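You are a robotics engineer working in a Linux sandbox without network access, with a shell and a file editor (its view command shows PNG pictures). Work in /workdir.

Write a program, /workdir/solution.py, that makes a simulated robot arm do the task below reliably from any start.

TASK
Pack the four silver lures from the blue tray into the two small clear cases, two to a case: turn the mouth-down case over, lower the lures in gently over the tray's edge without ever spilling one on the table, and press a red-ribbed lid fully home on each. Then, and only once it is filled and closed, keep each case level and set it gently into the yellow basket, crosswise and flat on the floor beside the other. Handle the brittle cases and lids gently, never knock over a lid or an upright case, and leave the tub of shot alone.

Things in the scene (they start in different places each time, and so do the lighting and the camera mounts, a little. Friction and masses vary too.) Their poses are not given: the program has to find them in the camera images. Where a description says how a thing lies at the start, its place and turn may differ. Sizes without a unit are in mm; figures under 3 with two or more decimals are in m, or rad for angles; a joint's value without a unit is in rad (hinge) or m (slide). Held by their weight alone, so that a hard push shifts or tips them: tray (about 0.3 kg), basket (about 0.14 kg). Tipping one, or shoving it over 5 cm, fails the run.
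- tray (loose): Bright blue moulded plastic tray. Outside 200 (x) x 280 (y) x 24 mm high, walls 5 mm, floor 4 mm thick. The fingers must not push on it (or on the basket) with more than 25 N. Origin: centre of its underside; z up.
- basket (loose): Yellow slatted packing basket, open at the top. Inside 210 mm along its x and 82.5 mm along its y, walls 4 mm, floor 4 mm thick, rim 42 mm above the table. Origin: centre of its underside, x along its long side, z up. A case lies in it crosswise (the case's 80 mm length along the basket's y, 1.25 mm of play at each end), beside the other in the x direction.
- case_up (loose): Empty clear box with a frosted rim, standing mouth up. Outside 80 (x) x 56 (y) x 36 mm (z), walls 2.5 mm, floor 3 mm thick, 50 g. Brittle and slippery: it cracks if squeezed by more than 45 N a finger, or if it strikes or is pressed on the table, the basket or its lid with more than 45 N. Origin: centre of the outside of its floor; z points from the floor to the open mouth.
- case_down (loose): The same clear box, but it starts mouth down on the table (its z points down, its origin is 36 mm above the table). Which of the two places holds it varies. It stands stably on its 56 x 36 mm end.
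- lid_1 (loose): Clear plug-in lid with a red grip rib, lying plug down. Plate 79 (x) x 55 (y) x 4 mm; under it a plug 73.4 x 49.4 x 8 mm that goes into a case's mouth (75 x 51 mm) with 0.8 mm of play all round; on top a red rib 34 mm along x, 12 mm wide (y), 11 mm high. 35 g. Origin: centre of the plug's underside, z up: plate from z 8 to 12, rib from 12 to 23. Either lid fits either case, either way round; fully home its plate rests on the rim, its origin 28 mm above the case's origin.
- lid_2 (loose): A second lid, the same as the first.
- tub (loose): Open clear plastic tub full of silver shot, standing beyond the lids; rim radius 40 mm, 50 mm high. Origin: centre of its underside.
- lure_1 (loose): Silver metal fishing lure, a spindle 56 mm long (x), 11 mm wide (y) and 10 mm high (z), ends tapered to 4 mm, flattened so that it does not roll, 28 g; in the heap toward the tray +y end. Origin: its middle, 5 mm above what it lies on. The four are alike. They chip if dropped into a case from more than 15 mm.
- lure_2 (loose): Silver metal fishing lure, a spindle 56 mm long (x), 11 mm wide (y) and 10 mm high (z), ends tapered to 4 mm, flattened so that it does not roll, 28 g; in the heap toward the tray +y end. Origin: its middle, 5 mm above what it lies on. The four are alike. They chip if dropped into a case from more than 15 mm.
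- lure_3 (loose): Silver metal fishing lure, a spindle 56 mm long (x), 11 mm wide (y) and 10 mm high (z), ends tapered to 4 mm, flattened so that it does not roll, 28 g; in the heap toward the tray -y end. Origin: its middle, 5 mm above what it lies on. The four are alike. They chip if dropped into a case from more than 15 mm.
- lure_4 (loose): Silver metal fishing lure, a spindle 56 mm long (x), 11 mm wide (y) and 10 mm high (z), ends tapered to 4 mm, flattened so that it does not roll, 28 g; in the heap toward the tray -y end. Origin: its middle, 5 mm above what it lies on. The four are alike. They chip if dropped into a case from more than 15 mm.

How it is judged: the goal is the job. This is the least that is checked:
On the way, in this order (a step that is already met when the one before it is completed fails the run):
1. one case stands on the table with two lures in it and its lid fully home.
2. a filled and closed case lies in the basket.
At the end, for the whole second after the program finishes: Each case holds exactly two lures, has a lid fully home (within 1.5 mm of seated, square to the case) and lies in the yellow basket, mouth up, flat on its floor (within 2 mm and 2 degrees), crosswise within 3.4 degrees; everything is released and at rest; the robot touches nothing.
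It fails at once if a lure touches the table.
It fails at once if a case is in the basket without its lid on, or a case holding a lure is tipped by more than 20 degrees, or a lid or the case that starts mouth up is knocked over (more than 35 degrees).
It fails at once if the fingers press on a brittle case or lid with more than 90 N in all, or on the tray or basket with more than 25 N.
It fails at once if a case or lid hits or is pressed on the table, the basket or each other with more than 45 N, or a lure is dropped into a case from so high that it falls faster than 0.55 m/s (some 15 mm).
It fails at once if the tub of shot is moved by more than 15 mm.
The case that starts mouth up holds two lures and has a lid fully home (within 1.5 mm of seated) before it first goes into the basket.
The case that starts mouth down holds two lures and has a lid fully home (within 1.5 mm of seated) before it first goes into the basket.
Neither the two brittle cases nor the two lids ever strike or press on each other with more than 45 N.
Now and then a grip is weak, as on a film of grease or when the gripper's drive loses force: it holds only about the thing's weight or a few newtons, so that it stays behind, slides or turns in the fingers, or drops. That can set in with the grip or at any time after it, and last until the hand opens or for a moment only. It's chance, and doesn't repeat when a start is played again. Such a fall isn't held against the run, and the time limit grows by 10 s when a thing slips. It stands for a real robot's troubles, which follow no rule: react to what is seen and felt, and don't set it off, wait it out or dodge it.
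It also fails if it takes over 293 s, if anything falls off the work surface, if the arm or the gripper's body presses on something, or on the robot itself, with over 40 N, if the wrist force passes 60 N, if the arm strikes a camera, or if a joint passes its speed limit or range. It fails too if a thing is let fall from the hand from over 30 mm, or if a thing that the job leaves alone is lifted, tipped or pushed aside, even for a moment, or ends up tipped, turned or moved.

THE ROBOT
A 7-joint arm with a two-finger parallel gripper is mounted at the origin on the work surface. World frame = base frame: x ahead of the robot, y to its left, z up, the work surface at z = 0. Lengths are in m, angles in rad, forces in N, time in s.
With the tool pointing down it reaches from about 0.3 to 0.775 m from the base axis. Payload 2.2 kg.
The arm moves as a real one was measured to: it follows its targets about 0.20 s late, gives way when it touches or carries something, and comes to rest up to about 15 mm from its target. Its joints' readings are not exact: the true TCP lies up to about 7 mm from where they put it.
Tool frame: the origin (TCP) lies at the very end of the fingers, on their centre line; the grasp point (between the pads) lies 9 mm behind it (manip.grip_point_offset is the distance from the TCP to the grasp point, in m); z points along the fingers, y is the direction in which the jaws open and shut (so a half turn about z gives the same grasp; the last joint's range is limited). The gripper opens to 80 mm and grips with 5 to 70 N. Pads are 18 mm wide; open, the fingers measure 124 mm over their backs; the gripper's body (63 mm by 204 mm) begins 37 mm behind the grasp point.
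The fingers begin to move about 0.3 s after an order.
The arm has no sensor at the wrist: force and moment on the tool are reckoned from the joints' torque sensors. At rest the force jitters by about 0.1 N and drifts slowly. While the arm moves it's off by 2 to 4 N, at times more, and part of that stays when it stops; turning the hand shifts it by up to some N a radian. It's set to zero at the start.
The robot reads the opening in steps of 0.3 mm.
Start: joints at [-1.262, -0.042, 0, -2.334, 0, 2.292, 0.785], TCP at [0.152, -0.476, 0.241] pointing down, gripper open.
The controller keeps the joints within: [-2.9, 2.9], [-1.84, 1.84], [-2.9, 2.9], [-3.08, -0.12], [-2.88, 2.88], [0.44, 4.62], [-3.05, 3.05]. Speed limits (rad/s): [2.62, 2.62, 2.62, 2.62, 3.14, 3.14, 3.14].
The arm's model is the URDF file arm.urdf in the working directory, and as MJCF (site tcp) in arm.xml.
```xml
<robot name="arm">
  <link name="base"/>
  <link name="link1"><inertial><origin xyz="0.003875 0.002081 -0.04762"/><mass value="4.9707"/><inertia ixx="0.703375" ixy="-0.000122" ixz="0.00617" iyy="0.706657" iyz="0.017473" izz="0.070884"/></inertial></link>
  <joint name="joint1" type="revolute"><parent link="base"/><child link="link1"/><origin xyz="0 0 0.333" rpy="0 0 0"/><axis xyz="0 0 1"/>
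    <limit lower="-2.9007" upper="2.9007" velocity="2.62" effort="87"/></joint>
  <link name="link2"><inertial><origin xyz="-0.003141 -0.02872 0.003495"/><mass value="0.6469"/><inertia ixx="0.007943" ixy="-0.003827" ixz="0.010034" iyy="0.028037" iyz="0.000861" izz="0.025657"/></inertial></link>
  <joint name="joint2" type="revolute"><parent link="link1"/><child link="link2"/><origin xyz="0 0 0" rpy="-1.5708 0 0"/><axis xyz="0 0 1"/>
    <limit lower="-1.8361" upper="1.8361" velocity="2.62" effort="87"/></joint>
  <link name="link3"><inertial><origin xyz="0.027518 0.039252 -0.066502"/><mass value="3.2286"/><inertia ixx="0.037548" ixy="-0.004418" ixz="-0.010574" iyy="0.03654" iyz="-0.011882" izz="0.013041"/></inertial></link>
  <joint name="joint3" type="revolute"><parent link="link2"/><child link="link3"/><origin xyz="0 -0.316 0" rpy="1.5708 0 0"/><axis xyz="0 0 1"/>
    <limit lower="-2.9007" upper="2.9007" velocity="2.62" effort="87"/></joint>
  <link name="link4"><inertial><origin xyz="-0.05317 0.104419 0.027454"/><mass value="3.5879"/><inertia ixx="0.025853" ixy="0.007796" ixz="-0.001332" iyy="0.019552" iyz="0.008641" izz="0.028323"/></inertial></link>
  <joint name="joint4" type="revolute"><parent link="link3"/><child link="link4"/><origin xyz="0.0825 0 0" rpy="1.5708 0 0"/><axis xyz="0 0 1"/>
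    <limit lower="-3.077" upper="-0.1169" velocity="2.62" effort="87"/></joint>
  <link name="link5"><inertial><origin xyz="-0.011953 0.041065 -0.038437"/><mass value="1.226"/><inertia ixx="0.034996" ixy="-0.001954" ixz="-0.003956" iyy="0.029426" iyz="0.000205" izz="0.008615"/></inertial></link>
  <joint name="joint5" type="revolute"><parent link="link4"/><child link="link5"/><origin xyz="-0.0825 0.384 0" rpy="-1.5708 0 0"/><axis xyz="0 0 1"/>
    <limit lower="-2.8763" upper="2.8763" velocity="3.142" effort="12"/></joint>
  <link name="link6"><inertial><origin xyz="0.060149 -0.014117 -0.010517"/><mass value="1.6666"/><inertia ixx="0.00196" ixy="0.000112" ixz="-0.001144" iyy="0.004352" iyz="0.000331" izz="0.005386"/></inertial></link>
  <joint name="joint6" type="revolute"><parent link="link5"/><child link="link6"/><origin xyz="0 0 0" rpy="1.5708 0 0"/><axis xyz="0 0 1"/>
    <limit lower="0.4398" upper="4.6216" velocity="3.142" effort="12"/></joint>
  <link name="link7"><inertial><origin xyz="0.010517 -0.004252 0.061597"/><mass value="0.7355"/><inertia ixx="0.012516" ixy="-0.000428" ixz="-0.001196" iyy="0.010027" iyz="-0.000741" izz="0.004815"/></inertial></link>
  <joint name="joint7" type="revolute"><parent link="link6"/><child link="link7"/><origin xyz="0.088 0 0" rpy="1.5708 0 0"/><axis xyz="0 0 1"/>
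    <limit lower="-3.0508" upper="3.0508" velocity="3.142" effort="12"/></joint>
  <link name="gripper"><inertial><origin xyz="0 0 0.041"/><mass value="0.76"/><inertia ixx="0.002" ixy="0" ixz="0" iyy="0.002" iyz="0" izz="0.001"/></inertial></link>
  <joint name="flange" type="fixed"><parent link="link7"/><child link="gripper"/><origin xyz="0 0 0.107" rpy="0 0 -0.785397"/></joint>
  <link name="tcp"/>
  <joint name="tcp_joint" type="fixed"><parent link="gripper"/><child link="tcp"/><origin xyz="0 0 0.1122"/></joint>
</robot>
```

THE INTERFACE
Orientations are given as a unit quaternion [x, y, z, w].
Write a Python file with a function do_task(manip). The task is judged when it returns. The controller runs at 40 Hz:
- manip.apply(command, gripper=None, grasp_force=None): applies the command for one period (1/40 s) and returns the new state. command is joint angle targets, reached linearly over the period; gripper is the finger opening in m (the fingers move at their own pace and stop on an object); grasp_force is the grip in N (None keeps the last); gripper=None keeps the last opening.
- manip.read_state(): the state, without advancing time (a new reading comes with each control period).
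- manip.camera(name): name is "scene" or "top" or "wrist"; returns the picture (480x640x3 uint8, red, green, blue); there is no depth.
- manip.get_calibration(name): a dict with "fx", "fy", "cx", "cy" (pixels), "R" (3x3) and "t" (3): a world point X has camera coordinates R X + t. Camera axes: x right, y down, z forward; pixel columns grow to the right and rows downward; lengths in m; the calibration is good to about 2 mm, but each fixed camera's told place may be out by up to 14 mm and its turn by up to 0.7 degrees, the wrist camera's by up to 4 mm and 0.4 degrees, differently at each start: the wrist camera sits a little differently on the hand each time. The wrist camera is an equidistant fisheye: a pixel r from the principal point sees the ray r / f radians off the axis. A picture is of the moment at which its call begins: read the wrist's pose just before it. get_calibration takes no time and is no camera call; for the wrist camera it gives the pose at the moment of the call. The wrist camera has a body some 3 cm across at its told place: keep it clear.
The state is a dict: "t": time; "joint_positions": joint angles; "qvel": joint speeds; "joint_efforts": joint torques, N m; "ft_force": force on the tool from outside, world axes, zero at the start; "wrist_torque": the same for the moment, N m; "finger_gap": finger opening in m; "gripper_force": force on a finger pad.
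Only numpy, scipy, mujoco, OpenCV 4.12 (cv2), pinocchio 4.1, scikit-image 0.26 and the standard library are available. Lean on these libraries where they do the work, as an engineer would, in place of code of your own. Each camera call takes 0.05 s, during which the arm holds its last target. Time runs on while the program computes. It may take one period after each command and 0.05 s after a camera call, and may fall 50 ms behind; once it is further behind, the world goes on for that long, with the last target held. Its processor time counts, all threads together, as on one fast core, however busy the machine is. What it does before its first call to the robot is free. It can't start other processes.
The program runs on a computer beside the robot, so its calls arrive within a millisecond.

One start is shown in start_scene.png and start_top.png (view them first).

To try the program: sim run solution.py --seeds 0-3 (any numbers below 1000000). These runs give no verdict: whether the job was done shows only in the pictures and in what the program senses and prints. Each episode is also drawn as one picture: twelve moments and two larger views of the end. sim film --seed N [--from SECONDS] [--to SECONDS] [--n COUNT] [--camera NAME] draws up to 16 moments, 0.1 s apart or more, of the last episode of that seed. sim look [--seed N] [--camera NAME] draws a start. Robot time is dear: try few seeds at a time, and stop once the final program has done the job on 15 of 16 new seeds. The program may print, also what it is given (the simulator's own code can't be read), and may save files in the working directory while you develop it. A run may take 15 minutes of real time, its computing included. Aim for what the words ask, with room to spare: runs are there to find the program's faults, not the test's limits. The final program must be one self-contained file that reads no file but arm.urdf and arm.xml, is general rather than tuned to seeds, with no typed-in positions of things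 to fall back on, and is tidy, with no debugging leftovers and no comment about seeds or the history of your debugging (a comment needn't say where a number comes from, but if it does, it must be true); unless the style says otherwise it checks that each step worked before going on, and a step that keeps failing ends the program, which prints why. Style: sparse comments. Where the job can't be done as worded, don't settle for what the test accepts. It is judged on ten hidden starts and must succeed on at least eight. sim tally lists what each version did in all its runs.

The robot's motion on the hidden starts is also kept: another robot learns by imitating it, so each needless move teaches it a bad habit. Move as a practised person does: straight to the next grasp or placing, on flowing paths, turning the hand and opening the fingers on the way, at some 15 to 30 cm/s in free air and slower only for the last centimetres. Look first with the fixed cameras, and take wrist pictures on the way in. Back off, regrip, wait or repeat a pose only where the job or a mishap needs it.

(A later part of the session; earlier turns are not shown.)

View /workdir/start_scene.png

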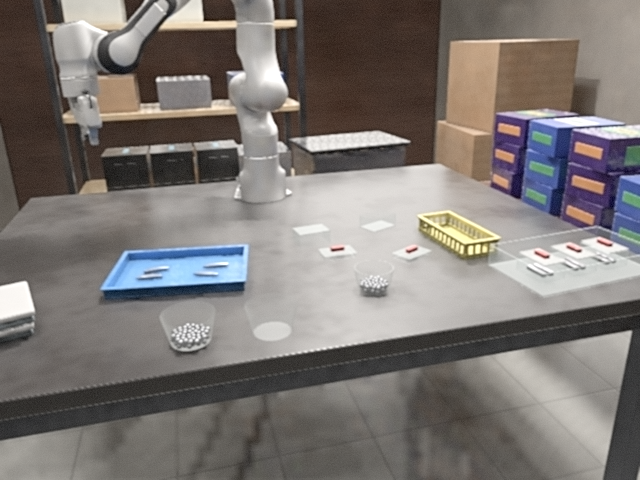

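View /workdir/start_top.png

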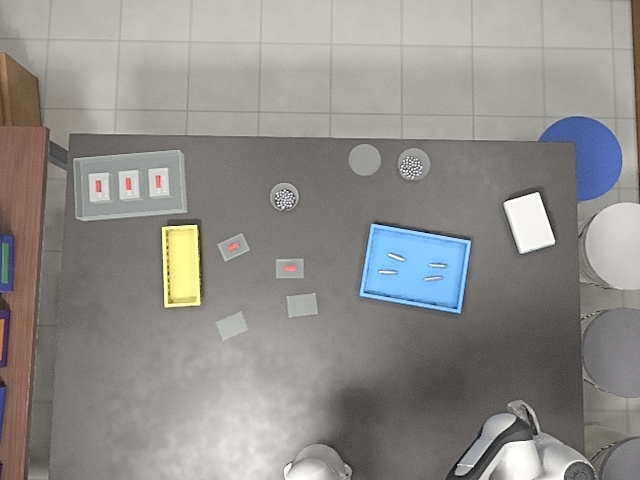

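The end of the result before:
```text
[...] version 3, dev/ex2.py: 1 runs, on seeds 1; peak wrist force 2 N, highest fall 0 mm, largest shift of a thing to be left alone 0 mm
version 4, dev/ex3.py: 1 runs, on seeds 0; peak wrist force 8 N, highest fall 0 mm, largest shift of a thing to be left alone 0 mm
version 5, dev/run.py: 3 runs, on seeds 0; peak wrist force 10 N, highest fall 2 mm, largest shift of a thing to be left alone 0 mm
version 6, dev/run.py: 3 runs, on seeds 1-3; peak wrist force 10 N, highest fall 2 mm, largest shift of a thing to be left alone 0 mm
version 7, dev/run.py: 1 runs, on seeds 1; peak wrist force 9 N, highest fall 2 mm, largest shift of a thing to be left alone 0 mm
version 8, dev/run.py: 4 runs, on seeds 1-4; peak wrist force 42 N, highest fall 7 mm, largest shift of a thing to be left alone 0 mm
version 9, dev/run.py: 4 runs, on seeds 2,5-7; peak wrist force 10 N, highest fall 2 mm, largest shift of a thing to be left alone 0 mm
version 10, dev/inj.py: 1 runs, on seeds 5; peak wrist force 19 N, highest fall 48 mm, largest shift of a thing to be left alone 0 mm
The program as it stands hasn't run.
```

```bash
cd /workdir; sed -n 695,1060p solution.py
```

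```bash
cd /workdir; sed -n 1060,1410p solution.py; sed -n 368,412p solution.py; cat dev/t11.py
```

```text
class Job:
    CELL = 0.004
    SLOTS = (0.038, -0.047)
    MOST_JAMS = 4

    def __init__(self, manip):
        self.arm = Arm(manip)
        self.grasp_offset = manip.grip_point_offset
        top, scene = (View(manip.camera(n), manip.get_calibration(n)) for n in ("top", "scene"))
        self.eye = Eye(manip, self.arm)
        self.tray, self.basket, self.lids, self.cases, self.lures, self.clutter = survey(top)
        mouth_down(scene, self.lids, self.cases).pose.R *= [-1, 1, -1]
        self.held = self.hold = None
        self.least_gap, self.shaken, self.jams, self.measured = 0.0, False, 0, False
        self.facing = 0.0
        self.facing = self.heading(self.basket.pose.yaw + np.pi / 2, self.basket.pose.p, 0.0)

    @property
    def things(self):
        return [self.tray, self.basket, *self.lids, *self.cases, *self.lures, *self.clutter]

    # ---- moving

    def heading(self, yaw, place, loyalty=0.5):
        """Of the two hand yaws along `yaw`, the one that suits the last joint and the rest of the job."""
        easy = np.arctan2(place[1], place[0]) + np.pi / 4
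        aim = easy + loyalty * (self.facing - easy)
        return aim + wrap(yaw - aim, np.pi)

    def heights(self, without=None, margin=0.012):
        """A function giving the height of whatever lies under or near each point."""
        chart = np.zeros((500, 500), np.float32)
        corners = [t.pose @ t.points() for t in self.things if t not in (without, self.held)]
        for c in sorted(corners, key=lambda c: c[:, 2].max()):
            hull = cv2.convexHull(np.rint(c[:, 1::-1] / self.CELL + 250).astype(np.int32))
            cv2.fillConvexPoly(chart, hull, float(c[:, 2].max()))
            cv2.polylines(chart, [hull], True, float(c[:, 2].max()), round(2 * margin / self.CELL))

        def lookup(points):
            cells = np.clip(np.rint(points / self.CELL + 250).astype(int), 0, 499)
            return chart[cells[..., 0], cells[..., 1]]
        return lookup

    def free_places(self, near, yaw, thing):
        """Places around `near`, in easy reach, where a case or a lid can be put down and gripped."""
        steps = np.arange(-0.24, 0.25, 0.02)
        spots = near * [1, 1, 0] + np.array(list(product(steps, steps, [0.0])))
        spots = spots[(abs(np.hypot(*spots.T[:2]) - 0.53) < 0.11) & (spots[:, 0] > 0.38)]
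        footprint = np.array(list(product(np.linspace(-0.055, 0.055, 7), np.linspace(-0.05, 0.05, 6), [0])))
        return spots[self.heights(thing)(spots[:, None] + footprint @ turn(yaw).T).max(axis=1) == 0]

    def until(self, time):
        while self.arm.clock < time:
            self.tick()

    def tick(self):
        arm, thing = self.arm, self.held
        arm.tick()
        if thing and arm.gap < self.least_gap:
            self.held, thing.lost = None, True
            thing.pose = arm.frame() @ self.hold
            thing.pose.p[2] -= max(0.0, thing.clearance)
            raise Mishap(f"the {thing.name} slipped out of the fingers")
        if thing and arm.state["gripper_force"] < 0.6 * arm.squeeze:
            self.shaken = True

    def travel(self, goal, margin=0.014):
        """Plans an arc to `goal` over whatever is in the way; returns its sideways stroke."""
        arm, start = self.arm, self.arm.goal
        across = arm.add((goal - start) * [1, 1, 0, 1, 1])
        reach = np.linalg.norm(across.delta * [1, 1, 0, 0.1, 0.1])
        slack = MM / max(reach, 2 * MM)
        shares = np.linspace(slack, 1 - slack, 24)
        points = hand_points(max(arm.gap, arm.opening), self.eye.mount.p)
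        if self.held:
            points = np.r_[points, self.hold @ self.held.points(4)]
        swept = np.array([hand_pose(start + s * across.delta) @ points for s in shares])
        need = start[2] + margin + (self.heights()(swept) - swept[..., 2]).max(axis=1)
        top = max(need.max(), start[2], goal[2] + min(0.012, reach / 8))
        rise, fall = top - start[2] + 1e-6, top - goal[2] + 1e-6
        times = across.time_to(shares)
        up = arm.add(rise * EZ, speed=0.18, ramp=0.3)
        across.start += max(0, np.max(up.time_to((need - margin / 2 - start[2]) / rise) - times))
        down = arm.add(-fall * EZ, speed=0.2, span=min(fall / 0.05 + 0.3, across.span))
        allowed = (top - need + margin / 2) / fall
        earliest = np.where(allowed < 1, times - down.time_to(allowed), -np.inf).max()
        down.start = max(across.start + earliest, across.end + 0.2 - down.span, arm.clock)
        return across

    def approach(self, goal, height, opening):
        """Travels to `height` above `goal`, opening on the way, and takes a picture on arriving."""
        arm = self.arm
        across = self.travel(goal + above(height))
        self.until(across.start + (0.1 if opening < 0.05 or arm.gap > 0.05 else 0.0))
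        arm.grip(opening)
        self.until(max(across.end - 0.15, arm.end - 0.4))
        patience = arm.clock + 1.2
        while abs(arm.gap - opening) > 0.008 and arm.clock < patience:
            self.tick()
        return self.eye.picture()

    def carry(self, goal, lead):
        """Carries the held thing toward `goal()`, replanning if it shifts in the fingers.
        Returns a picture taken `lead` seconds before it gets there."""
        arm = self.arm
        across = self.travel(goal())
        look = across.start + 0.25
        for _ in range(8):
            while arm.clock < min(look, max(across.end - lead, arm.end - 0.5)):
                self.tick()
                if self.shaken:
                    look, self.shaken = min(look, arm.clock + 0.2), False
            arrived, look = arm.clock < look, np.inf
            view = self.eye.picture()
            if self.shifted(view):
                arm.halt(coast=0.3)
                across = self.travel(goal())
                self.until(arm.clock + 0.3)
            elif arrived:
                break
        return view

    def descend(self, goal, speed=0.1):
        """Sinks to `goal`, lining up with it well before the end."""
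        arm = self.arm
        arm.add((goal - arm.goal) * [1, 1, 0, 1, 1], speed=0.08, spin=0.8, ramp=0.25)
        lined_up = max(s.end for s in arm.strokes if s.delta[[0, 1, 3, 4]].any() or s is arm.strokes[-1])
        down = arm.add((goal[2] - arm.goal[2]) * EZ, speed=speed, ramp=0.35)
        down.start = max(down.start, lined_up + 0.25 - down.span)

    def blocked(self, lag):
        arm = self.arm
        sinking = -arm.jacobian(arm.joints, arm.tcp)[2] @ arm.state["qvel"]
        return -arm.lag[2] > (lag if sinking < 0.008 else lag + 0.0035)

    def sink(self, time, lag):
        """Follows the path until `time`; returns False if the hand is held up on the way."""
        while self.arm.clock < time:
            self.tick()
            if self.blocked(lag):
                self.arm.halt()
                return False
        return True

    def lower(self, goal, gate, tolerance=0.001, beyond=0.004):
        """Sinks to height `gate` above `goal` and, once lined up, gently on until it is blocked.
        On a long way down it speeds up once the held thing is safely through the opening."""
        arm = self.arm
        self.descend(goal + above(gate), speed=0.09)
        free = self.sink(arm.end - 0.15, 0.0035)
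        patience = arm.clock + 1.0
        while free and np.linalg.norm(arm.lag[:2]) > tolerance and arm.clock < patience:
            free = self.sink(arm.clock + DT / 2, 0.0035)
        if not free:
            return
        quick = max(0.0, gate - 0.025)
        slow = arm.add((quick - gate - beyond) * EZ, speed=0.02, ramp=0.2)
        if quick:
            if not self.sink(slow.start + 0.6, 0.0016) or self.shifted(self.eye.picture()):
                return arm.halt()
            arm.add(-quick * EZ, span=0.5)
        self.sink(arm.end + 0.05, 0.0016)
        arm.halt()

    def proud(self, target):
        """How far the held thing, as it now sits in the fingers, stands above `target` at worst."""
        self.shifted(self.eye.picture())
        corners = self.held.points()
        errors = (self.arm.frame() @ self.hold @ corners - target @ corners)[:, 2]
        note("proud", errors.min(), errors.max(), self.arm.lag / MM)
        return errors.max()

    def feeling(self, goal, step):
        """`goal`, moved a little aside once aiming straight at it has jammed twice."""
        return goal + np.r_[step * (0, 0, -1, 1)[self.jams] * along(goal[3]), 0, 0]

    def ease(self):
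        """Stops pressing down."""
        self.arm.halt()
        self.arm.add(max(0.0, self.arm.frame().p[2] - self.arm.goal[2]) * EZ, ramp=0.15)

    # ---- gripping

    def grasp(self, thing, width, force):
        arm, opening = self.arm, self.arm.opening
        if not self.sink(arm.end - 0.17, 0.004):
            self.ease()
            thing.lost = True
            raise Mishap(f"the fingers came down on something at the {thing.name}")
        arm.grip(0.0, force)
        deadline = arm.clock + 0.75 + (opening - width) / 0.1
        while arm.clock < deadline and arm.state["gripper_force"] < 0.7 * force:
            self.tick()
        missed = abs(arm.gap - width) > 0.003
        if missed or arm.state["gripper_force"] < 0.7 * force:
            arm.grip(opening)
            self.until(arm.clock + 0.55)
            thing.lost = missed
            raise Mishap(f"the fingers missed the {thing.name}" if missed else f"weak grip on the {thing.name}")
        self.held, self.shaken, self.jams, self.measured = thing, False, 0, False
        self.least_gap = 0.3 * width if width < 0.02 else 0.85 * width
        hold = arm.frame().inverse @ thing.pose
        way = [1, 1, 1] if hold.R[1, 1] > 0 else [-1, -1, 1]
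        self.hold = Pose(hold.p * [1, 0, 1], turn(0, np.arctan2(hold.R[0, 2], hold.R[2, 2])) * way)

    def release(self, opening):
        arm, thing = self.arm, self.held
        thing.pose, self.held = arm.frame() @ self.hold, None
        self.ease()
        free = min(opening - 0.0008, arm.gap + 0.004)
        arm.grip(opening)
        deadline = arm.clock + 0.8
        self.until(arm.clock + 0.35)
        while arm.gap < free and arm.clock < deadline:
            self.tick()

    def put_back(self):
        """Sets the held thing down, a lure in the tray and anything else on the table, to grip it afresh."""
        arm, thing = self.arm, self.held
        yaw = arm.goal[3]
        if thing.name == "lure":
            target = Pose(self.tray.pose.p + 0.009 * EZ, turn(yaw))
        else:
            places = self.free_places(arm.goal[:3], yaw, thing)
            if not len(places):
                raise Failure(f"no room to set the {thing.name} down")
            place = min(places, key=lambda p: np.linalg.norm(p - arm.goal[:3]))
            target = Pose(place - thing.low[2] * MM * EZ, turn(yaw))
            if thing.model is CASE:
                target = self.nearest_rest(Pose(target.p, (arm.frame() @ self.hold).R), level=True)
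        goal = self.carrying(target)
        self.until(self.travel(goal + above(0.04)).end - 0.1)
        self.lower(goal, 0.022, beyond=0.012)
        self.release(arm.gap + 0.012)
        thing.lost = True

    def carrying(self, target):
        """The hand goal that puts the held thing at `target`, either way round."""
        goals = [hand_goal(Pose(target.p, turn(a) @ target.R) @ self.hold.inverse) for a in (0, np.pi)]
        goal = min(goals, key=lambda g: abs(wrap(g[3] - self.heading(g[3], target.p))))
        goal[3] = self.heading(goal[3], target.p)
        return goal

    def reaching(self, thing, height):
        """The hand goal square to the thing's top, with the fingertips at `height` in its frame."""
        yaw = self.heading(thing.pose.yaw, thing.pose.p)
        return np.r_[thing.pose @ (height * EZ), yaw, np.arcsin(thing.pose.R[:, 2] @ along(yaw))]

    # ---- looking

    def spot(self, view, thing, radius=0.02, learn=True, enough=0.6):
        """Updates a thing's pose from the picture; says whether it was seen."""
        guess = Pose(thing.pose.p - thing.clearance * EZ, thing.pose.R)
        standing = abs(thing.clearance) < 0.003 and abs(guess.R[2]).max() > 0.99999
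        if not thing.seen:
            radius = 0.028 if any(t.seen for t in self.things) else 0.042
        if standing:
            turns = (0,) if thing.seen else (0, -0.06, 0.06)
            pose, share = view.find(thing.model, [Pose(guess.p, turn(a) @ guess.R) for a in turns], radius,
                                    UPRIGHT * [1, 1, 3 if learn else 0.03, 1, 1, 1])
        else:
            pose, share = view.find(thing.model, [thing.pose], radius, TUMBLED / 5)
        note("spot", thing.name, share, pose, guess, view, thing.model)
        if share < enough:
            return False
        if standing and learn:
            pose = self.eye.learn(view, thing.model, pose, guess.p[2])
        if not thing.seen:
            for other in self.things:
                if not other.seen and not (other.name == "lure" and self.tray.seen):
                    other.pose = Pose(other.pose.p + (pose.p - guess.p) * [1, 1, 0], other.pose.R)
        thing.pose, thing.seen = pose, True
        return True

    def glance(self):
        """Takes a picture in passing and updates all that is well in view."""
        view = self.eye.picture()
        for thing in (self.tray, self.basket, *self.lids, *self.cases):
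            middle = view.project(thing.pose.p) - view.centre
            if np.linalg.norm(middle) < 290 and np.mean(view.visible(thing.pose @ thing.model[::4, :3])) > 0.7:
                self.spot(view, thing, enough=0.75)
                self.tick()

    def need(self, thing, view, **options):
        if not self.spot(view, thing, **options):
            thing.lost = True
            raise Mishap(f"the {thing.name} is not where it was")

    def shifted(self, view):
        """Measures how the held thing sits in the fingers; says whether it has moved in them."""
        view, thing, before = view.from_hand(), self.held, self.hold
        model, corners = thing.model, thing.points()

        def moved(pose):
            return np.linalg.norm(pose @ corners - before @ corners, axis=1).max()

        pose, share = view.refine(model, before, GRIPPED, (4, 3, 2))
        rib = model[model[:, 12] == RED]
        if len(rib):
            rib_pose, rib_share = view.refine(rib, before, GRIPPED * [1, 1, 0.1, 0.1, 0.1, 0.1], (4, 2))
            steady = rib_share > 0.6 and moved(rib_pose) < (0.0007 if self.measured else 0.002)
            steady &= self.measured or share > 0.6
        else:
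            steady = share > 0.65
        note("hold", thing.name, share, pose, before, view, model)
        if steady:
            if not self.measured and share > 0.75:
                self.hold, self.measured = pose, True
            return False
        pivot = Pose(-self.grasp_offset * EZ, np.eye(3))
        pitches = range(-96, 97, 6) if model is CASE else range(-32, 33, 4)
        guesses = [Pose(pivot.p + z * EZ, turn(0, pitch)) @ pivot.inverse @ before
                   for z in (0, 0.005, 0.01, 0.016) for pitch in np.radians(pitches)]
        fits = [view.refine(model, Pose(guess.p * [1, 0, 1], guess.R), SLIPPED, (5, 3, 2))
                for guess in [before] + [g for _, g in view.search(model, guesses, 0.012)[:6]]]
        rough = max(fits, key=lambda f: f[1])[0]
        fits += [view.refine(model, Pose(rough.p + dx * EX, rough.R), SLIPPED, (3, 2, 2))
                 for dx in (-0.0015, 0.0015)]
        best, best_share = max(fits, key=lambda f: f[1])
        note("slid", thing.name, best_share, best, before, view, model)
        if best_share < 0.55:
            self.jams = self.MOST_JAMS
            raise Mishap(f"cannot tell how the {thing.name} sits in the fingers")
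        if best_share > share + 0.05 or moved(best) < 0.003:
            pose = best
        self.hold, self.measured = pose, True
        if model is not CASE and abs(pose.R[0, 2]) > 0.25:
            self.jams = self.MOST_JAMS
            raise Mishap(f"the {thing.name} has turned too far in the fingers")
        return moved(pose) > 0.003

    def overlook(self, place):
        self.travel(np.r_[place[:2], 0.13, self.heading(self.arm.goal[3], place), 0])
        self.until(self.arm.end + 0.05)
        return self.eye.picture()

    def find_mouth(self, case):
        yaw = self.heading(case.pose.yaw, case.pose.p)
        self.travel(np.r_[(case.pose.p + 0.02 * along(yaw))[:2], case.pose.p[2] + 0.075, yaw, 0])
        self.until(self.arm.end)
        view = self.eye.picture()
        fits = [view.find(CASE, [Pose(case.pose.p, case.pose.R @ turn(0, a))], 0.005) for a in (0, np.pi)]
        case.pose = open_side(view, max(fits, key=lambda f: f[1])[0])

    def recover(self, thing):
        """Looks for a case, a lid or the basket that is no longer where it was put."""
        view = self.overlook(thing.pose.p)
        empty = thing.model is CASE and not thing.lures
        if empty:
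            rests = [(0, 0.018), (np.pi / 2, 0.04)]
        else:
            rests = [(0, -thing.low[2] * MM + lift) for lift in (0.002, 0.03)]
        twins = [t for t in self.things if t.name == thing.name and t is not thing]
        guesses = [Pose(np.r_[thing.pose.p[:2] + shift, z], turn(thing.pose.yaw + a, pitch))
                   for pitch, z in rests for a in np.radians(range(-88, 89, 8))
                   for shift in product((-0.045, 0, 0.045), repeat=2)]
        if empty:
            guesses += [Pose(g.p, g.R @ turn(0, np.pi)) for g in guesses]
        found = [pose for _, pose in view.search(thing.model, guesses, 0.03)
                 if all(np.linalg.norm((pose.p - t.pose.p)[:2]) > 0.04 for t in twins)][:10]
        if empty:
            found += [Pose(f.p, f.R @ turn(0, np.pi)) for f in found[:4]]
        fits = [view.refine(thing.model, f, TUMBLED, (12, 8, 6, 4, 3, 2)) for f in found]
        pose, share = max(fits, key=lambda f: f[1], default=(None, 0))
        note("recover", thing.name, share, pose, thing.pose, view, thing.model)
        if share < 0.55:
```

```text
        if share < 0.55:
            thing.pose.p[:2] += 0.04 * along(self.arm.now)[:2]
            raise Mishap(f"cannot find the {thing.name}")
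        thing.pose, thing.lost, thing.seen, thing.packed = pose, False, True, False
        level = turn(pose.yaw) @ np.rint(turn(-pose.yaw) @ pose.R)
        if abs(pose.R[2]).max() > np.cos(0.06) and abs(np.linalg.det(level) - 1) < 0.01:
            thing.pose = view.refine(thing.model, Pose(pose.p, level), UPRIGHT, (4, 3, 2))[0]
        if empty:
            self.find_mouth(thing)
        elif thing.model is CLOSED:
            self.check_lid(thing, view)

    def check_lid(self, case, view):
        """After a fall: if the lid is no longer home, it counts as a loose lid again."""
        body = view.refine(CASE_BODY, case.pose, TUMBLED / 20, (4, 3, 2))[0]
        pose, share = view.refine(LID, case.pose @ Pose(LID_HOME * EZ, np.eye(3)), TUMBLED, (8, 5, 3, 2))
        rise = (body.inverse @ pose @ (np.array(list(product((-37, 37), (-25, 25), [0]))) * MM))[:, 2] - LID_HOME
        note("rise", rise / MM, share)
        if share < 0.5 or rise.max() > 0.004:
            lid = make("lid", *pose.p[:2], pose.yaw)
            lid.pose, lid.lost = pose, share < 0.5
            self.lids.append(lid)
            case.pose, case.model, case.high = body, CASE, (40, 28, 18)

    def recover_lure(self, lure):
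        """A lure that fell into a case stays there; any other is found to be picked up again."""
        hand = self.arm.frame().p
        case = min(self.cases, key=lambda t: np.linalg.norm(t.pose.p - lure.pose.p))
        inside = covers(case, lure.pose.p, -0.01) and hand[2] < 0.04
        if not inside:
            view = self.overlook(lure.pose.p)
            others = [t.pose.p for t in self.lures if t is not lure]
            found = [t for t in lures_anywhere(view, lure.pose.p[:2], 0.12, 0.007, 0.4)
                     if all(np.linalg.norm((t.pose.p - p)[:2]) > 0.012 for p in others)]
            loose = [t for t in found if not any(
                covers(c, t.pose.p, 0.004) for c in (*self.cases, self.basket, *self.clutter))]
            if loose:
                lure.pose, lure.lost = loose[0].pose, False
                lure.pose.p[2] = 0.005 + max([0.0] + [z for t, z in [(self.tray, 0.004)]
                                                      + [(lid, 0.012) for lid in self.lids]
                                                      if covers(t, lure.pose.p, -0.005)])
                return
            if not (covers(case, lure.pose.p, 0.04) and any(covers(case, t.pose.p, 0) for t in found)):
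                lure.pose.p[:2] += 0.05 * along(self.arm.now)[:2]
                raise Mishap("cannot find the lure")
        if case.lures == 2:
            raise Failure("a third lure fell into a case")
        self.lures.remove(lure)
        case.lures += 1

    # ---- turning the case over

    def plan_quarter(self, case):
        """Chooses the grasp for a quarter turn and the nearest clear place to end it.
        Returns the hand's pose relative to the case and the case's pose after the turn."""
        arm, heights = self.arm, self.heights(case)
        points = hand_points(0.07, self.eye.mount.p)
        standing = abs(case.pose.R[2, 2]) < 0.5
        here = case.pose.p * [1, 1, 0]
        yaw = self.heading(case.pose.yaw, here)
        tangent = self.heading(np.arctan2(here[1], here[0]) + np.pi / 2, here)
        new_yaw = np.clip(yaw, tangent - 0.35, tangent + 0.35)
        spots = self.free_places(here, new_yaw, case)

        def grip(heading, sense, lean, upright):
            """Hand goal relative to the point of the table under the case's middle."""
            u, z = (0.003, 0.062) if upright else (0.022, 0.021)
            tool = hand_pose(np.r_[0, 0, 0, heading, lean]).R
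            return np.r_[sense * u * along(heading) + z * EZ + self.grasp_offset * tool[:, 2], heading, lean]

        def room(goal, places):
            swept = places[:, None] + hand_pose(goal) @ points
            return np.minimum((swept[..., 2] - heights(swept))[:, 16:].min(axis=1), 0.015)

        plans = []
        senses = [np.sign(case.pose.R[:, 2] @ along(yaw))] if standing else [1, -1]
        for sense, size in product(senses, (45, 55, 63) if standing else (27, 35, 45)):
            lean = sense * np.radians(size)
            first = grip(yaw, sense, lean, standing)
            last = grip(new_yaw, -sense, lean - sense * np.pi / 2, not standing)
            rooms = np.minimum(room(first, here[None]), room(last, spots))
            if not standing:
                rooms = np.minimum(rooms, room(grip(new_yaw, sense, sense * np.radians(55), True), spots))
            cost = (np.linalg.norm(spots - here, axis=1) - 30 * rooms + abs(size - 45) / 2000
                    + 0.4 * np.linalg.norm(spots - self.tray.pose.p, axis=1))
            for i in np.argsort(cost)[:1]:
                start, end = first + np.r_[here, 0, 0], last + np.r_[spots[i], 0, 0]
                reach_time, q = arm.rehearse(arm.goal, start - arm.goal)
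                time = reach_time + arm.rehearse(start, end - start, q)[0]
                after = Pose(spots[i] + (0.018 if standing else 0.04) * EZ,
                             turn(new_yaw, -sense * np.pi / 2) @ turn(-yaw) @ case.pose.R)
                if rooms[i] > 0.002 and time < 6:
                    plans.append((cost[i] + 0.02 * time, start, after, rooms[i], time))
        if not plans:
            raise Failure("no room to turn the case over")
        _, start, after, rooms, time = min(plans, key=lambda p: p[0])
        note("plan", rooms, time, start, after.p)
        return case.pose.inverse @ hand_pose(start), after

    def quarter_turn(self, case):
        arm = self.arm
        grip, target = self.plan_quarter(case)
        planned_at = case.pose.p

        def grasp_goal():
            goal = hand_goal(case.pose @ grip)
            goal[3] = self.heading(goal[3], case.pose.p)
            return goal

        if np.linalg.norm(arm.goal[:3] - grasp_goal()[:3]) < 0.03 and arm.opening > 0.065:
            self.until(arm.add(grasp_goal() - arm.goal).end - 0.5)
            self.need(case, self.eye.picture(), radius=0.008, learn=False)
            arm.add(grasp_goal() - arm.goal, span=0.5)
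        elif case.seen:
            self.need(case, self.approach(grasp_goal(), 0.045, 0.07))
            self.descend(grasp_goal())
        else:
            arm.grip(0.07)
            across = self.travel(grasp_goal() + above(0.045))
            for share in (0.4, 0.58, 0.76):
                self.until(across.start + share * across.span)
                self.glance()
            arm.add((grasp_goal() - arm.goal) * [1, 1, 0, 1, 1], span=0.6)
            self.until(across.end - 0.2)
            self.need(case, self.eye.picture())
            self.descend(grasp_goal())
        target.p[:2] += (case.pose.p - planned_at)[:2]
        self.grasp(case, 0.056, 20)
        self.carry(lambda: self.carrying(self.nearest_rest(target)) + above(0.018), 0.15)
        target = self.nearest_rest(target)
        self.lower(self.carrying(target), 0.006, beyond=0.015)
        excess = arm.frame().p[2] - self.carrying(target)[2]
        note("set", excess)
        self.release(0.07)
        case.pose = Pose(np.r_[case.pose.p[:2], target.p[2]], target.R)
        if abs(excess) > 0.004:
            case.lost = True
            raise Mishap("the case did not come down flat")

    def nearest_rest(self, target, level=False):
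        """`target`, or another face to set the case on if it has turned too far in the fingers."""
        yaw = self.carrying(target)[3]
        pitch = wrap(np.arctan2(target.R[:, 2] @ along(yaw), target.R[2, 2]), np.pi / 2) * level
        heights = self.heights(margin=0.004)
        for quarters in (0, 1, -1, 2):
            R = turn(yaw, quarters * np.pi / 2 - pitch) @ turn(-yaw) @ target.R
            rest = Pose(np.r_[target.p[:2], 0.018 if abs(R[2, 2]) > 0.5 else 0.04], R)
            goal = self.carrying(rest)
            swept = (hand_pose(goal) @ hand_points(0.07, self.eye.mount.p))[16:]
            if abs(goal[4]) < 1.2 and np.min(swept[:, 2] - heights(swept)) > 0:
                return rest
        raise Failure("no way to set the case down")

    # ---- lures

    def add_lure(self, case):
        arm = self.arm
        if not self.held:
            self.pick_lure(min(self.lures, key=lambda t: np.linalg.norm(t.pose.p - case.pose.p)))
        lure = self.held

        def release_goal():
            # The fingers flare, so they fit only 23 mm into the mouth. The second lure rests on the first.
            yaw = self.heading(case.pose.yaw, case.pose.p)
            offset = (0.004, 0.0007, -0.0045) if case.lures == 0 else (-0.004, -0.0015, -0.002)
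            return np.r_[case.pose.p + turn(yaw) @ offset, yaw, 0]

        self.until(self.travel(release_goal() + above(0.045)).end - 0.3)
        self.need(case, self.eye.picture())
        self.lower(release_goal(), 0.008, beyond=0.0)
        excess = arm.frame().p[2] - release_goal()[2]
        note("in", excess, arm.gap)
        if excess > (0.009 if self.shaken or arm.gap < 0.0106 else 0.005):
            self.jams += self.MOST_JAMS // 2
            raise Mishap("the lure would not go down into the case")
        self.release(arm.gap + 0.002)
        self.until(arm.clock + 0.05)
        if arm.state["gripper_force"] > 1:
            arm.grip(arm.gap - 0.001)
            self.until(arm.clock + 0.4)
        self.lures.remove(lure)
        case.lures += 1

    def pick_lure(self, lure):
        on_tray = covers(self.tray, lure.pose.p, -0.005)
        view = self.approach(self.reaching(lure, -0.002), 0.052, 0.021 if on_tray else 0.026)
        if on_tray:
            self.spot(view, self.tray)
        near = lures_on_tray(view, self.tray, lure.pose.p[:2], 0.055, 0.6 * MM) if on_tray else []
        near = near or lures_anywhere(view, lure.pose.p[:2], 0.015, lure.pose.p[2], 0.3)[:1]
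        near = [t for t in near if np.linalg.norm(t.pose.p - lure.pose.p) < 0.025]
        note("lure", [(t.pose.p - lure.pose.p) / MM for t in near])
        if not near:
            lure.lost = True
            raise Mishap("the lure is not where it was")
        pose = min(near, key=lambda t: np.linalg.norm(t.pose.p - lure.pose.p)).pose
        for other in self.lures:
            if other is not lure and not other.seen and not lure.seen:
                other.pose = Pose(other.pose.p + pose.p - lure.pose.p, other.pose.R)
        lure.pose, lure.seen = pose, True
        self.descend(self.reaching(lure, -0.002))
        self.grasp(lure, 0.011, 15)

    # ---- lids

    def close(self, case):
        arm = self.arm
        lid = self.held or min(self.lids, key=lambda t: np.linalg.norm(t.pose.p - case.pose.p))

        def home():
            return case.pose @ Pose(LID_HOME * EZ, np.eye(3))

        if not self.held:
            self.need(lid, self.approach(self.reaching(lid, 0.0138), 0.042, 0.026))
            self.descend(self.reaching(lid, 0.0138))
            self.grasp(lid, 0.012, 20)
        if self.jams or np.linalg.norm((self.carrying(home()) - arm.goal) * [1, 1, 1, 0.04, 0.04]) > 0.002:
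            view = self.carry(lambda: self.carrying(home()) + above(0.03), 0.15)
            view.confusing = view.outline(np.r_[LID, PLUG], view.hand @ self.hold)[1:]
            self.need(case, view, radius=0.008, learn=False, enough=0.5)
            self.lower(self.feeling(self.carrying(home()), 0.001), 0.0115, tolerance=0.0004)
        if self.proud(home()) > 0.0018:
            self.ease()
            self.jams += 1
            raise Mishap("the lid did not go home")
        self.until(arm.add(-0.003 * EZ).end)
        self.release(0.022)
        self.lids.remove(lid)
        case.pose = Pose(np.r_[lid.pose.p[:2], case.pose.p[2]], case.pose.R)
        case.model, case.high = CLOSED, (40, 28, 33)

    # ---- basket

    def seat(self, slot):
        basket = self.basket.pose
        outward = basket.R[:, 0] * np.sign(basket.R[:, 0] @ basket.p)
        return Pose(basket.p + slot * outward + 0.022 * EZ, turn(basket.yaw + np.pi / 2))

    def seated(self, case, slot):
        miss = self.seat(slot).inverse @ case.pose
        return (np.all(abs(miss.p) < [0.004, 0.008, 0.003]) and miss.R[2, 2] > np.cos(0.04)
                and abs(wrap(miss.yaw, np.pi)) < 0.055)

    def pack(self, case, slot):
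        arm = self.arm
        if not self.held:
            if self.seated(case, slot):
                case.packed = True
                return
            opening = 0.063 if covers(self.basket, case.pose.p, 0) else 0.068
            if np.linalg.norm((arm.goal - self.reaching(case, -0.001))[:2]) < 0.01 and arm.goal[2] < 0.05:
                arm.grip(opening)
                self.until(arm.add(0.012 * EZ, span=0.7).end - 0.1)
                view = self.eye.picture()
            else:
                view = self.approach(self.reaching(case, -0.001), 0.05, opening)
            self.need(case, view, radius=0.008, learn=False, enough=0.5)
            self.descend(self.reaching(case, -0.001))
            self.grasp(case, 0.056, 25)
        view = self.carry(lambda: self.carrying(self.seat(slot)) + above(0.055), 0.25)
        self.need(self.basket, view, enough=0.45)
        self.lower(self.feeling(self.carrying(self.seat(slot)), 0.0015), 0.042, 0.0006, beyond=0.008)
        if self.proud(self.seat(slot)) > 0.003:
            self.ease()
            self.jams += 1
            raise Mishap("the case did not reach the basket's floor")
        self.release(0.063)
        case.packed = True

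    def inspect(self):
        """Rises clear of the basket and checks that both cases lie in it as they should."""
        self.until(self.arm.add(0.1 * EZ, speed=0.2).end)
        view = self.eye.picture()
        for case in self.cases:
            pose, share = view.find(CLOSED, [Pose(case.pose.p, turn(case.pose.yaw))], 0.006)
            note("final", "case", share, pose, case.pose, view, CLOSED)
            if share < 0.4 or abs(pose.p[2] - 0.022) > 0.004:
                case.lost = True
                raise Mishap("a case does not lie flat in the basket")

    # ---- sequence

    def step(self):
        """Does the next thing that the job needs; returns True when there is nothing left."""
        def nearest(cases, place):
            return min(cases, key=lambda t: np.linalg.norm(t.pose.p - place))

        lost = [t for t in self.things if t.lost]
        inverted = [t for t in self.cases if t.pose.R[2, 2] < 0.8]
        unfilled = [t for t in self.cases if t.lures < 2]
        unclosed = [t for t in self.cases if t.model is CASE]
        unpacked = [t for t in self.cases if not t.packed]
        if self.held and self.jams >= self.MOST_JAMS:
            self.put_back()
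        elif lost:
            (self.recover_lure if lost[0].name == "lure" else self.recover)(lost[0])
        elif inverted:
            if self.held:
                return self.put_back()
            if inverted[0].lures or abs(inverted[0].pose.R[2, 1]) > 0.3:
                raise Failure("a case has fallen on its side")
            self.quarter_turn(inverted[0])
        elif unfilled:
            # The farther case first, so that no lure is carried over a full one.
            self.add_lure(max(unfilled, key=lambda t: np.linalg.norm(t.pose.p - self.tray.pose.p)))
        elif unclosed:
            lid = nearest(self.lids, self.arm.goal[:3])
            self.close(nearest(unclosed, self.arm.goal[:3] if self.held else lid.pose.p))
        elif unpacked:
            case = self.held or nearest(unpacked, self.arm.goal[:3])
            free = [s for s in self.SLOTS if not any(
                t is not case and np.linalg.norm(t.pose.p - self.seat(s).p) < 0.04 for t in self.cases)]
            self.pack(case, next((s for s in free if self.seated(case, s)), (free or self.SLOTS)[0]))
        else:
            self.inspect()
            return True
        return False

    def progress(self):
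        return sum(t.lures + (t.model is CLOSED) + t.packed + round(t.pose.R[2, 2]) for t in self.cases)

    def run(self):
        best, idle, trouble = self.progress(), 0, "no progress"
        while idle < 14:
            try:
                if self.step():
                    return
            except Mishap as mishap:
                print(f"{self.arm.now:.1f} s: {mishap}")
                self.arm.halt(coast=0.25)
                trouble = mishap
            idle = 0 if self.progress() > best else idle + 1
            best = max(best, self.progress())
        raise Failure(f"the same step keeps failing: {trouble}")


def note(*a):
    pass


def do_task(manip):
    try:
        Job(manip).run()
    except Failure as failure:
        print(f"Stopped: {failure}")
                           for i in (3, 6, 9))
        normals = tangent[:, ::-1] * [1, -1] / (np.linalg.norm(tangent, axis=1)[:, None] + 1e-9)
        sides = [np.sum(face * normals, axis=1) for face in faces]
        polarity = np.sign(sum(np.sign(s) * (abs(s) > 0.02) for s in sides))
        keep = (polarity != 0) & self.visible(points)
        if self.confusing is not None:
            others, across = self.confusing
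            apart = pixels[:, None] - others
            near = (abs(np.sum(apart * across, axis=2)) < 4) & (np.linalg.norm(apart, axis=2) < 9)
            keep &= ~np.any(near & (abs(normals @ across.T) > 0.9), axis=1)
        return model[keep], pixels[keep], (normals * polarity[:, None])[keep]

    def steps(self, rows, pixels, normals, reach):
        """Brightness step across each edge point, at offsets of -reach..reach pixels."""
        offsets = np.arange(-reach - 1, reach + 2)[None, :, None]
        profile = np.zeros((len(rows), offsets.size))
        for kind in np.unique(rows[:, 12]):
            m = rows[:, 12] == kind
            line = pixels[m, None] + normals[m, None] * offsets
            for side in (-1.5, 0, 1.5):
                shift = normals[m, None, ::-1] * [side, -side]
                profile[m] += self.sample(self.channel(int(kind)), line + shift) / 3
        return profile[:, 2:] - profile[:, :-2]

    def refine(self, model, pose, spread, reaches=(7, 4, 3, 2)):
        """Returns the fitted pose and the share of the visible outline that lies on edges."""
        moved, share = np.zeros(6), 0.0
        for reach in reaches:
            rows, pixels, normals = self.outline(model, pose)
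            if len(rows) < 12:
                return pose, 0.0
            step = self.steps(rows, pixels, normals, reach + 1)
            inner = step[:, 1:-1]
            peaks = (inner >= step[:, :-2]) & (inner >= step[:, 2:]) & (inner > 4)
            nearness = np.exp(-0.7 * (np.arange(-reach, reach + 1) / reach) ** 2)
            k = np.argmax(peaks * np.sqrt(abs(inner)) * nearness, axis=1)
            a, b, c = (step[np.arange(len(k)), k + i] for i in range(3))
            offset = k - reach + np.clip((a - c) / (2 * (a - 2 * b + c) - 1e-6), -0.5, 0.5)
            trust = peaks.any(axis=1) * np.clip(b / 10, 0, 1)
            points = pose @ rows[:, :3]
            nudges = [*np.eye(3), *(np.cross(axis, points - pose.p) for axis in np.eye(3))]
            J = np.stack([np.sum((self.project(points + 1e-5 * n) - pixels) * normals, axis=1)
                          for n in nudges], axis=1) / 1e-5
            x = np.zeros(6)
            prior = 4 / spread ** 2
from t9 import *
def note(*a): print('   ',*a[1:],end=' ')
import t9,lib; lib.note=note
def run(f,items,off=Arm.USUAL_OFFSET):
    d=pickle.load(open('data/%s.pkl'%f,'rb')); mt=mount_of(d)
    for t,c,truth in items:
        w=min(d['pics'],key=lambda p:abs(p['st']['t']-t)); v=wv(w['im'],w['cal'],dict(w['st'],joint_positions=w['st']['joint_positions']+off),mt)
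        z=.04 if 'stand' in truth else .018
        q,s=v.find(CASE,[P(*c,z,v.hand.yaw+a,b+(z>.03)*np.pi/2) for a in np.arange(-.3,.3,.05) for b in (0,np.pi)],.015); r=open_side(v,q); print(f,t,truth,round(s,2),r.R[:,2].round())
run('run_26658',[(30.9,(.456,-.04),'down'),(2.9,(.456,-.06),'down'),(39.2,(.456,-.04),'down')])
run('ex1_19073',[(7.9,(.629,.071),'up'),(9.5,(.629,.071),'up'),(12.2,(.447,.046),'down'),(13.7,(.447,.046),'down')])
run('run_7898',[(40.9,(.503,.121),'up'),(54.6,(.503,.121),'up'),(9,(.52,.101),'stand')])
run('good0',[(38.6,(.446,.046),'up'),(8.2,(.446,.045),'stand')])
run('run_5039',[(3.1,(.4785,.0285),'down'),(8.7,(.477,.025),'stand'),(43.3,(.48,.0246),'up')])
for f in sorted(glob.glob('data/s_*')):
    d=pickle.load(open(f,'rb')); top=View(d['top'],d['top_cal']); sc=View(d['scene'],d['scene_cal']); tray,bk,lids,cases,lures,cl=survey(top)
    import builtins; sv=[]
    def mx(*a,**k):
        if 'key' in k: sv.append([round(float(k['key'](c)),2) for c in a[0]])
        return builtins.max(*a,**k)
    lib.max=mx; mouth_down(sc,lids,cases); del lib.max; print(sv[-1],end=' ')
```

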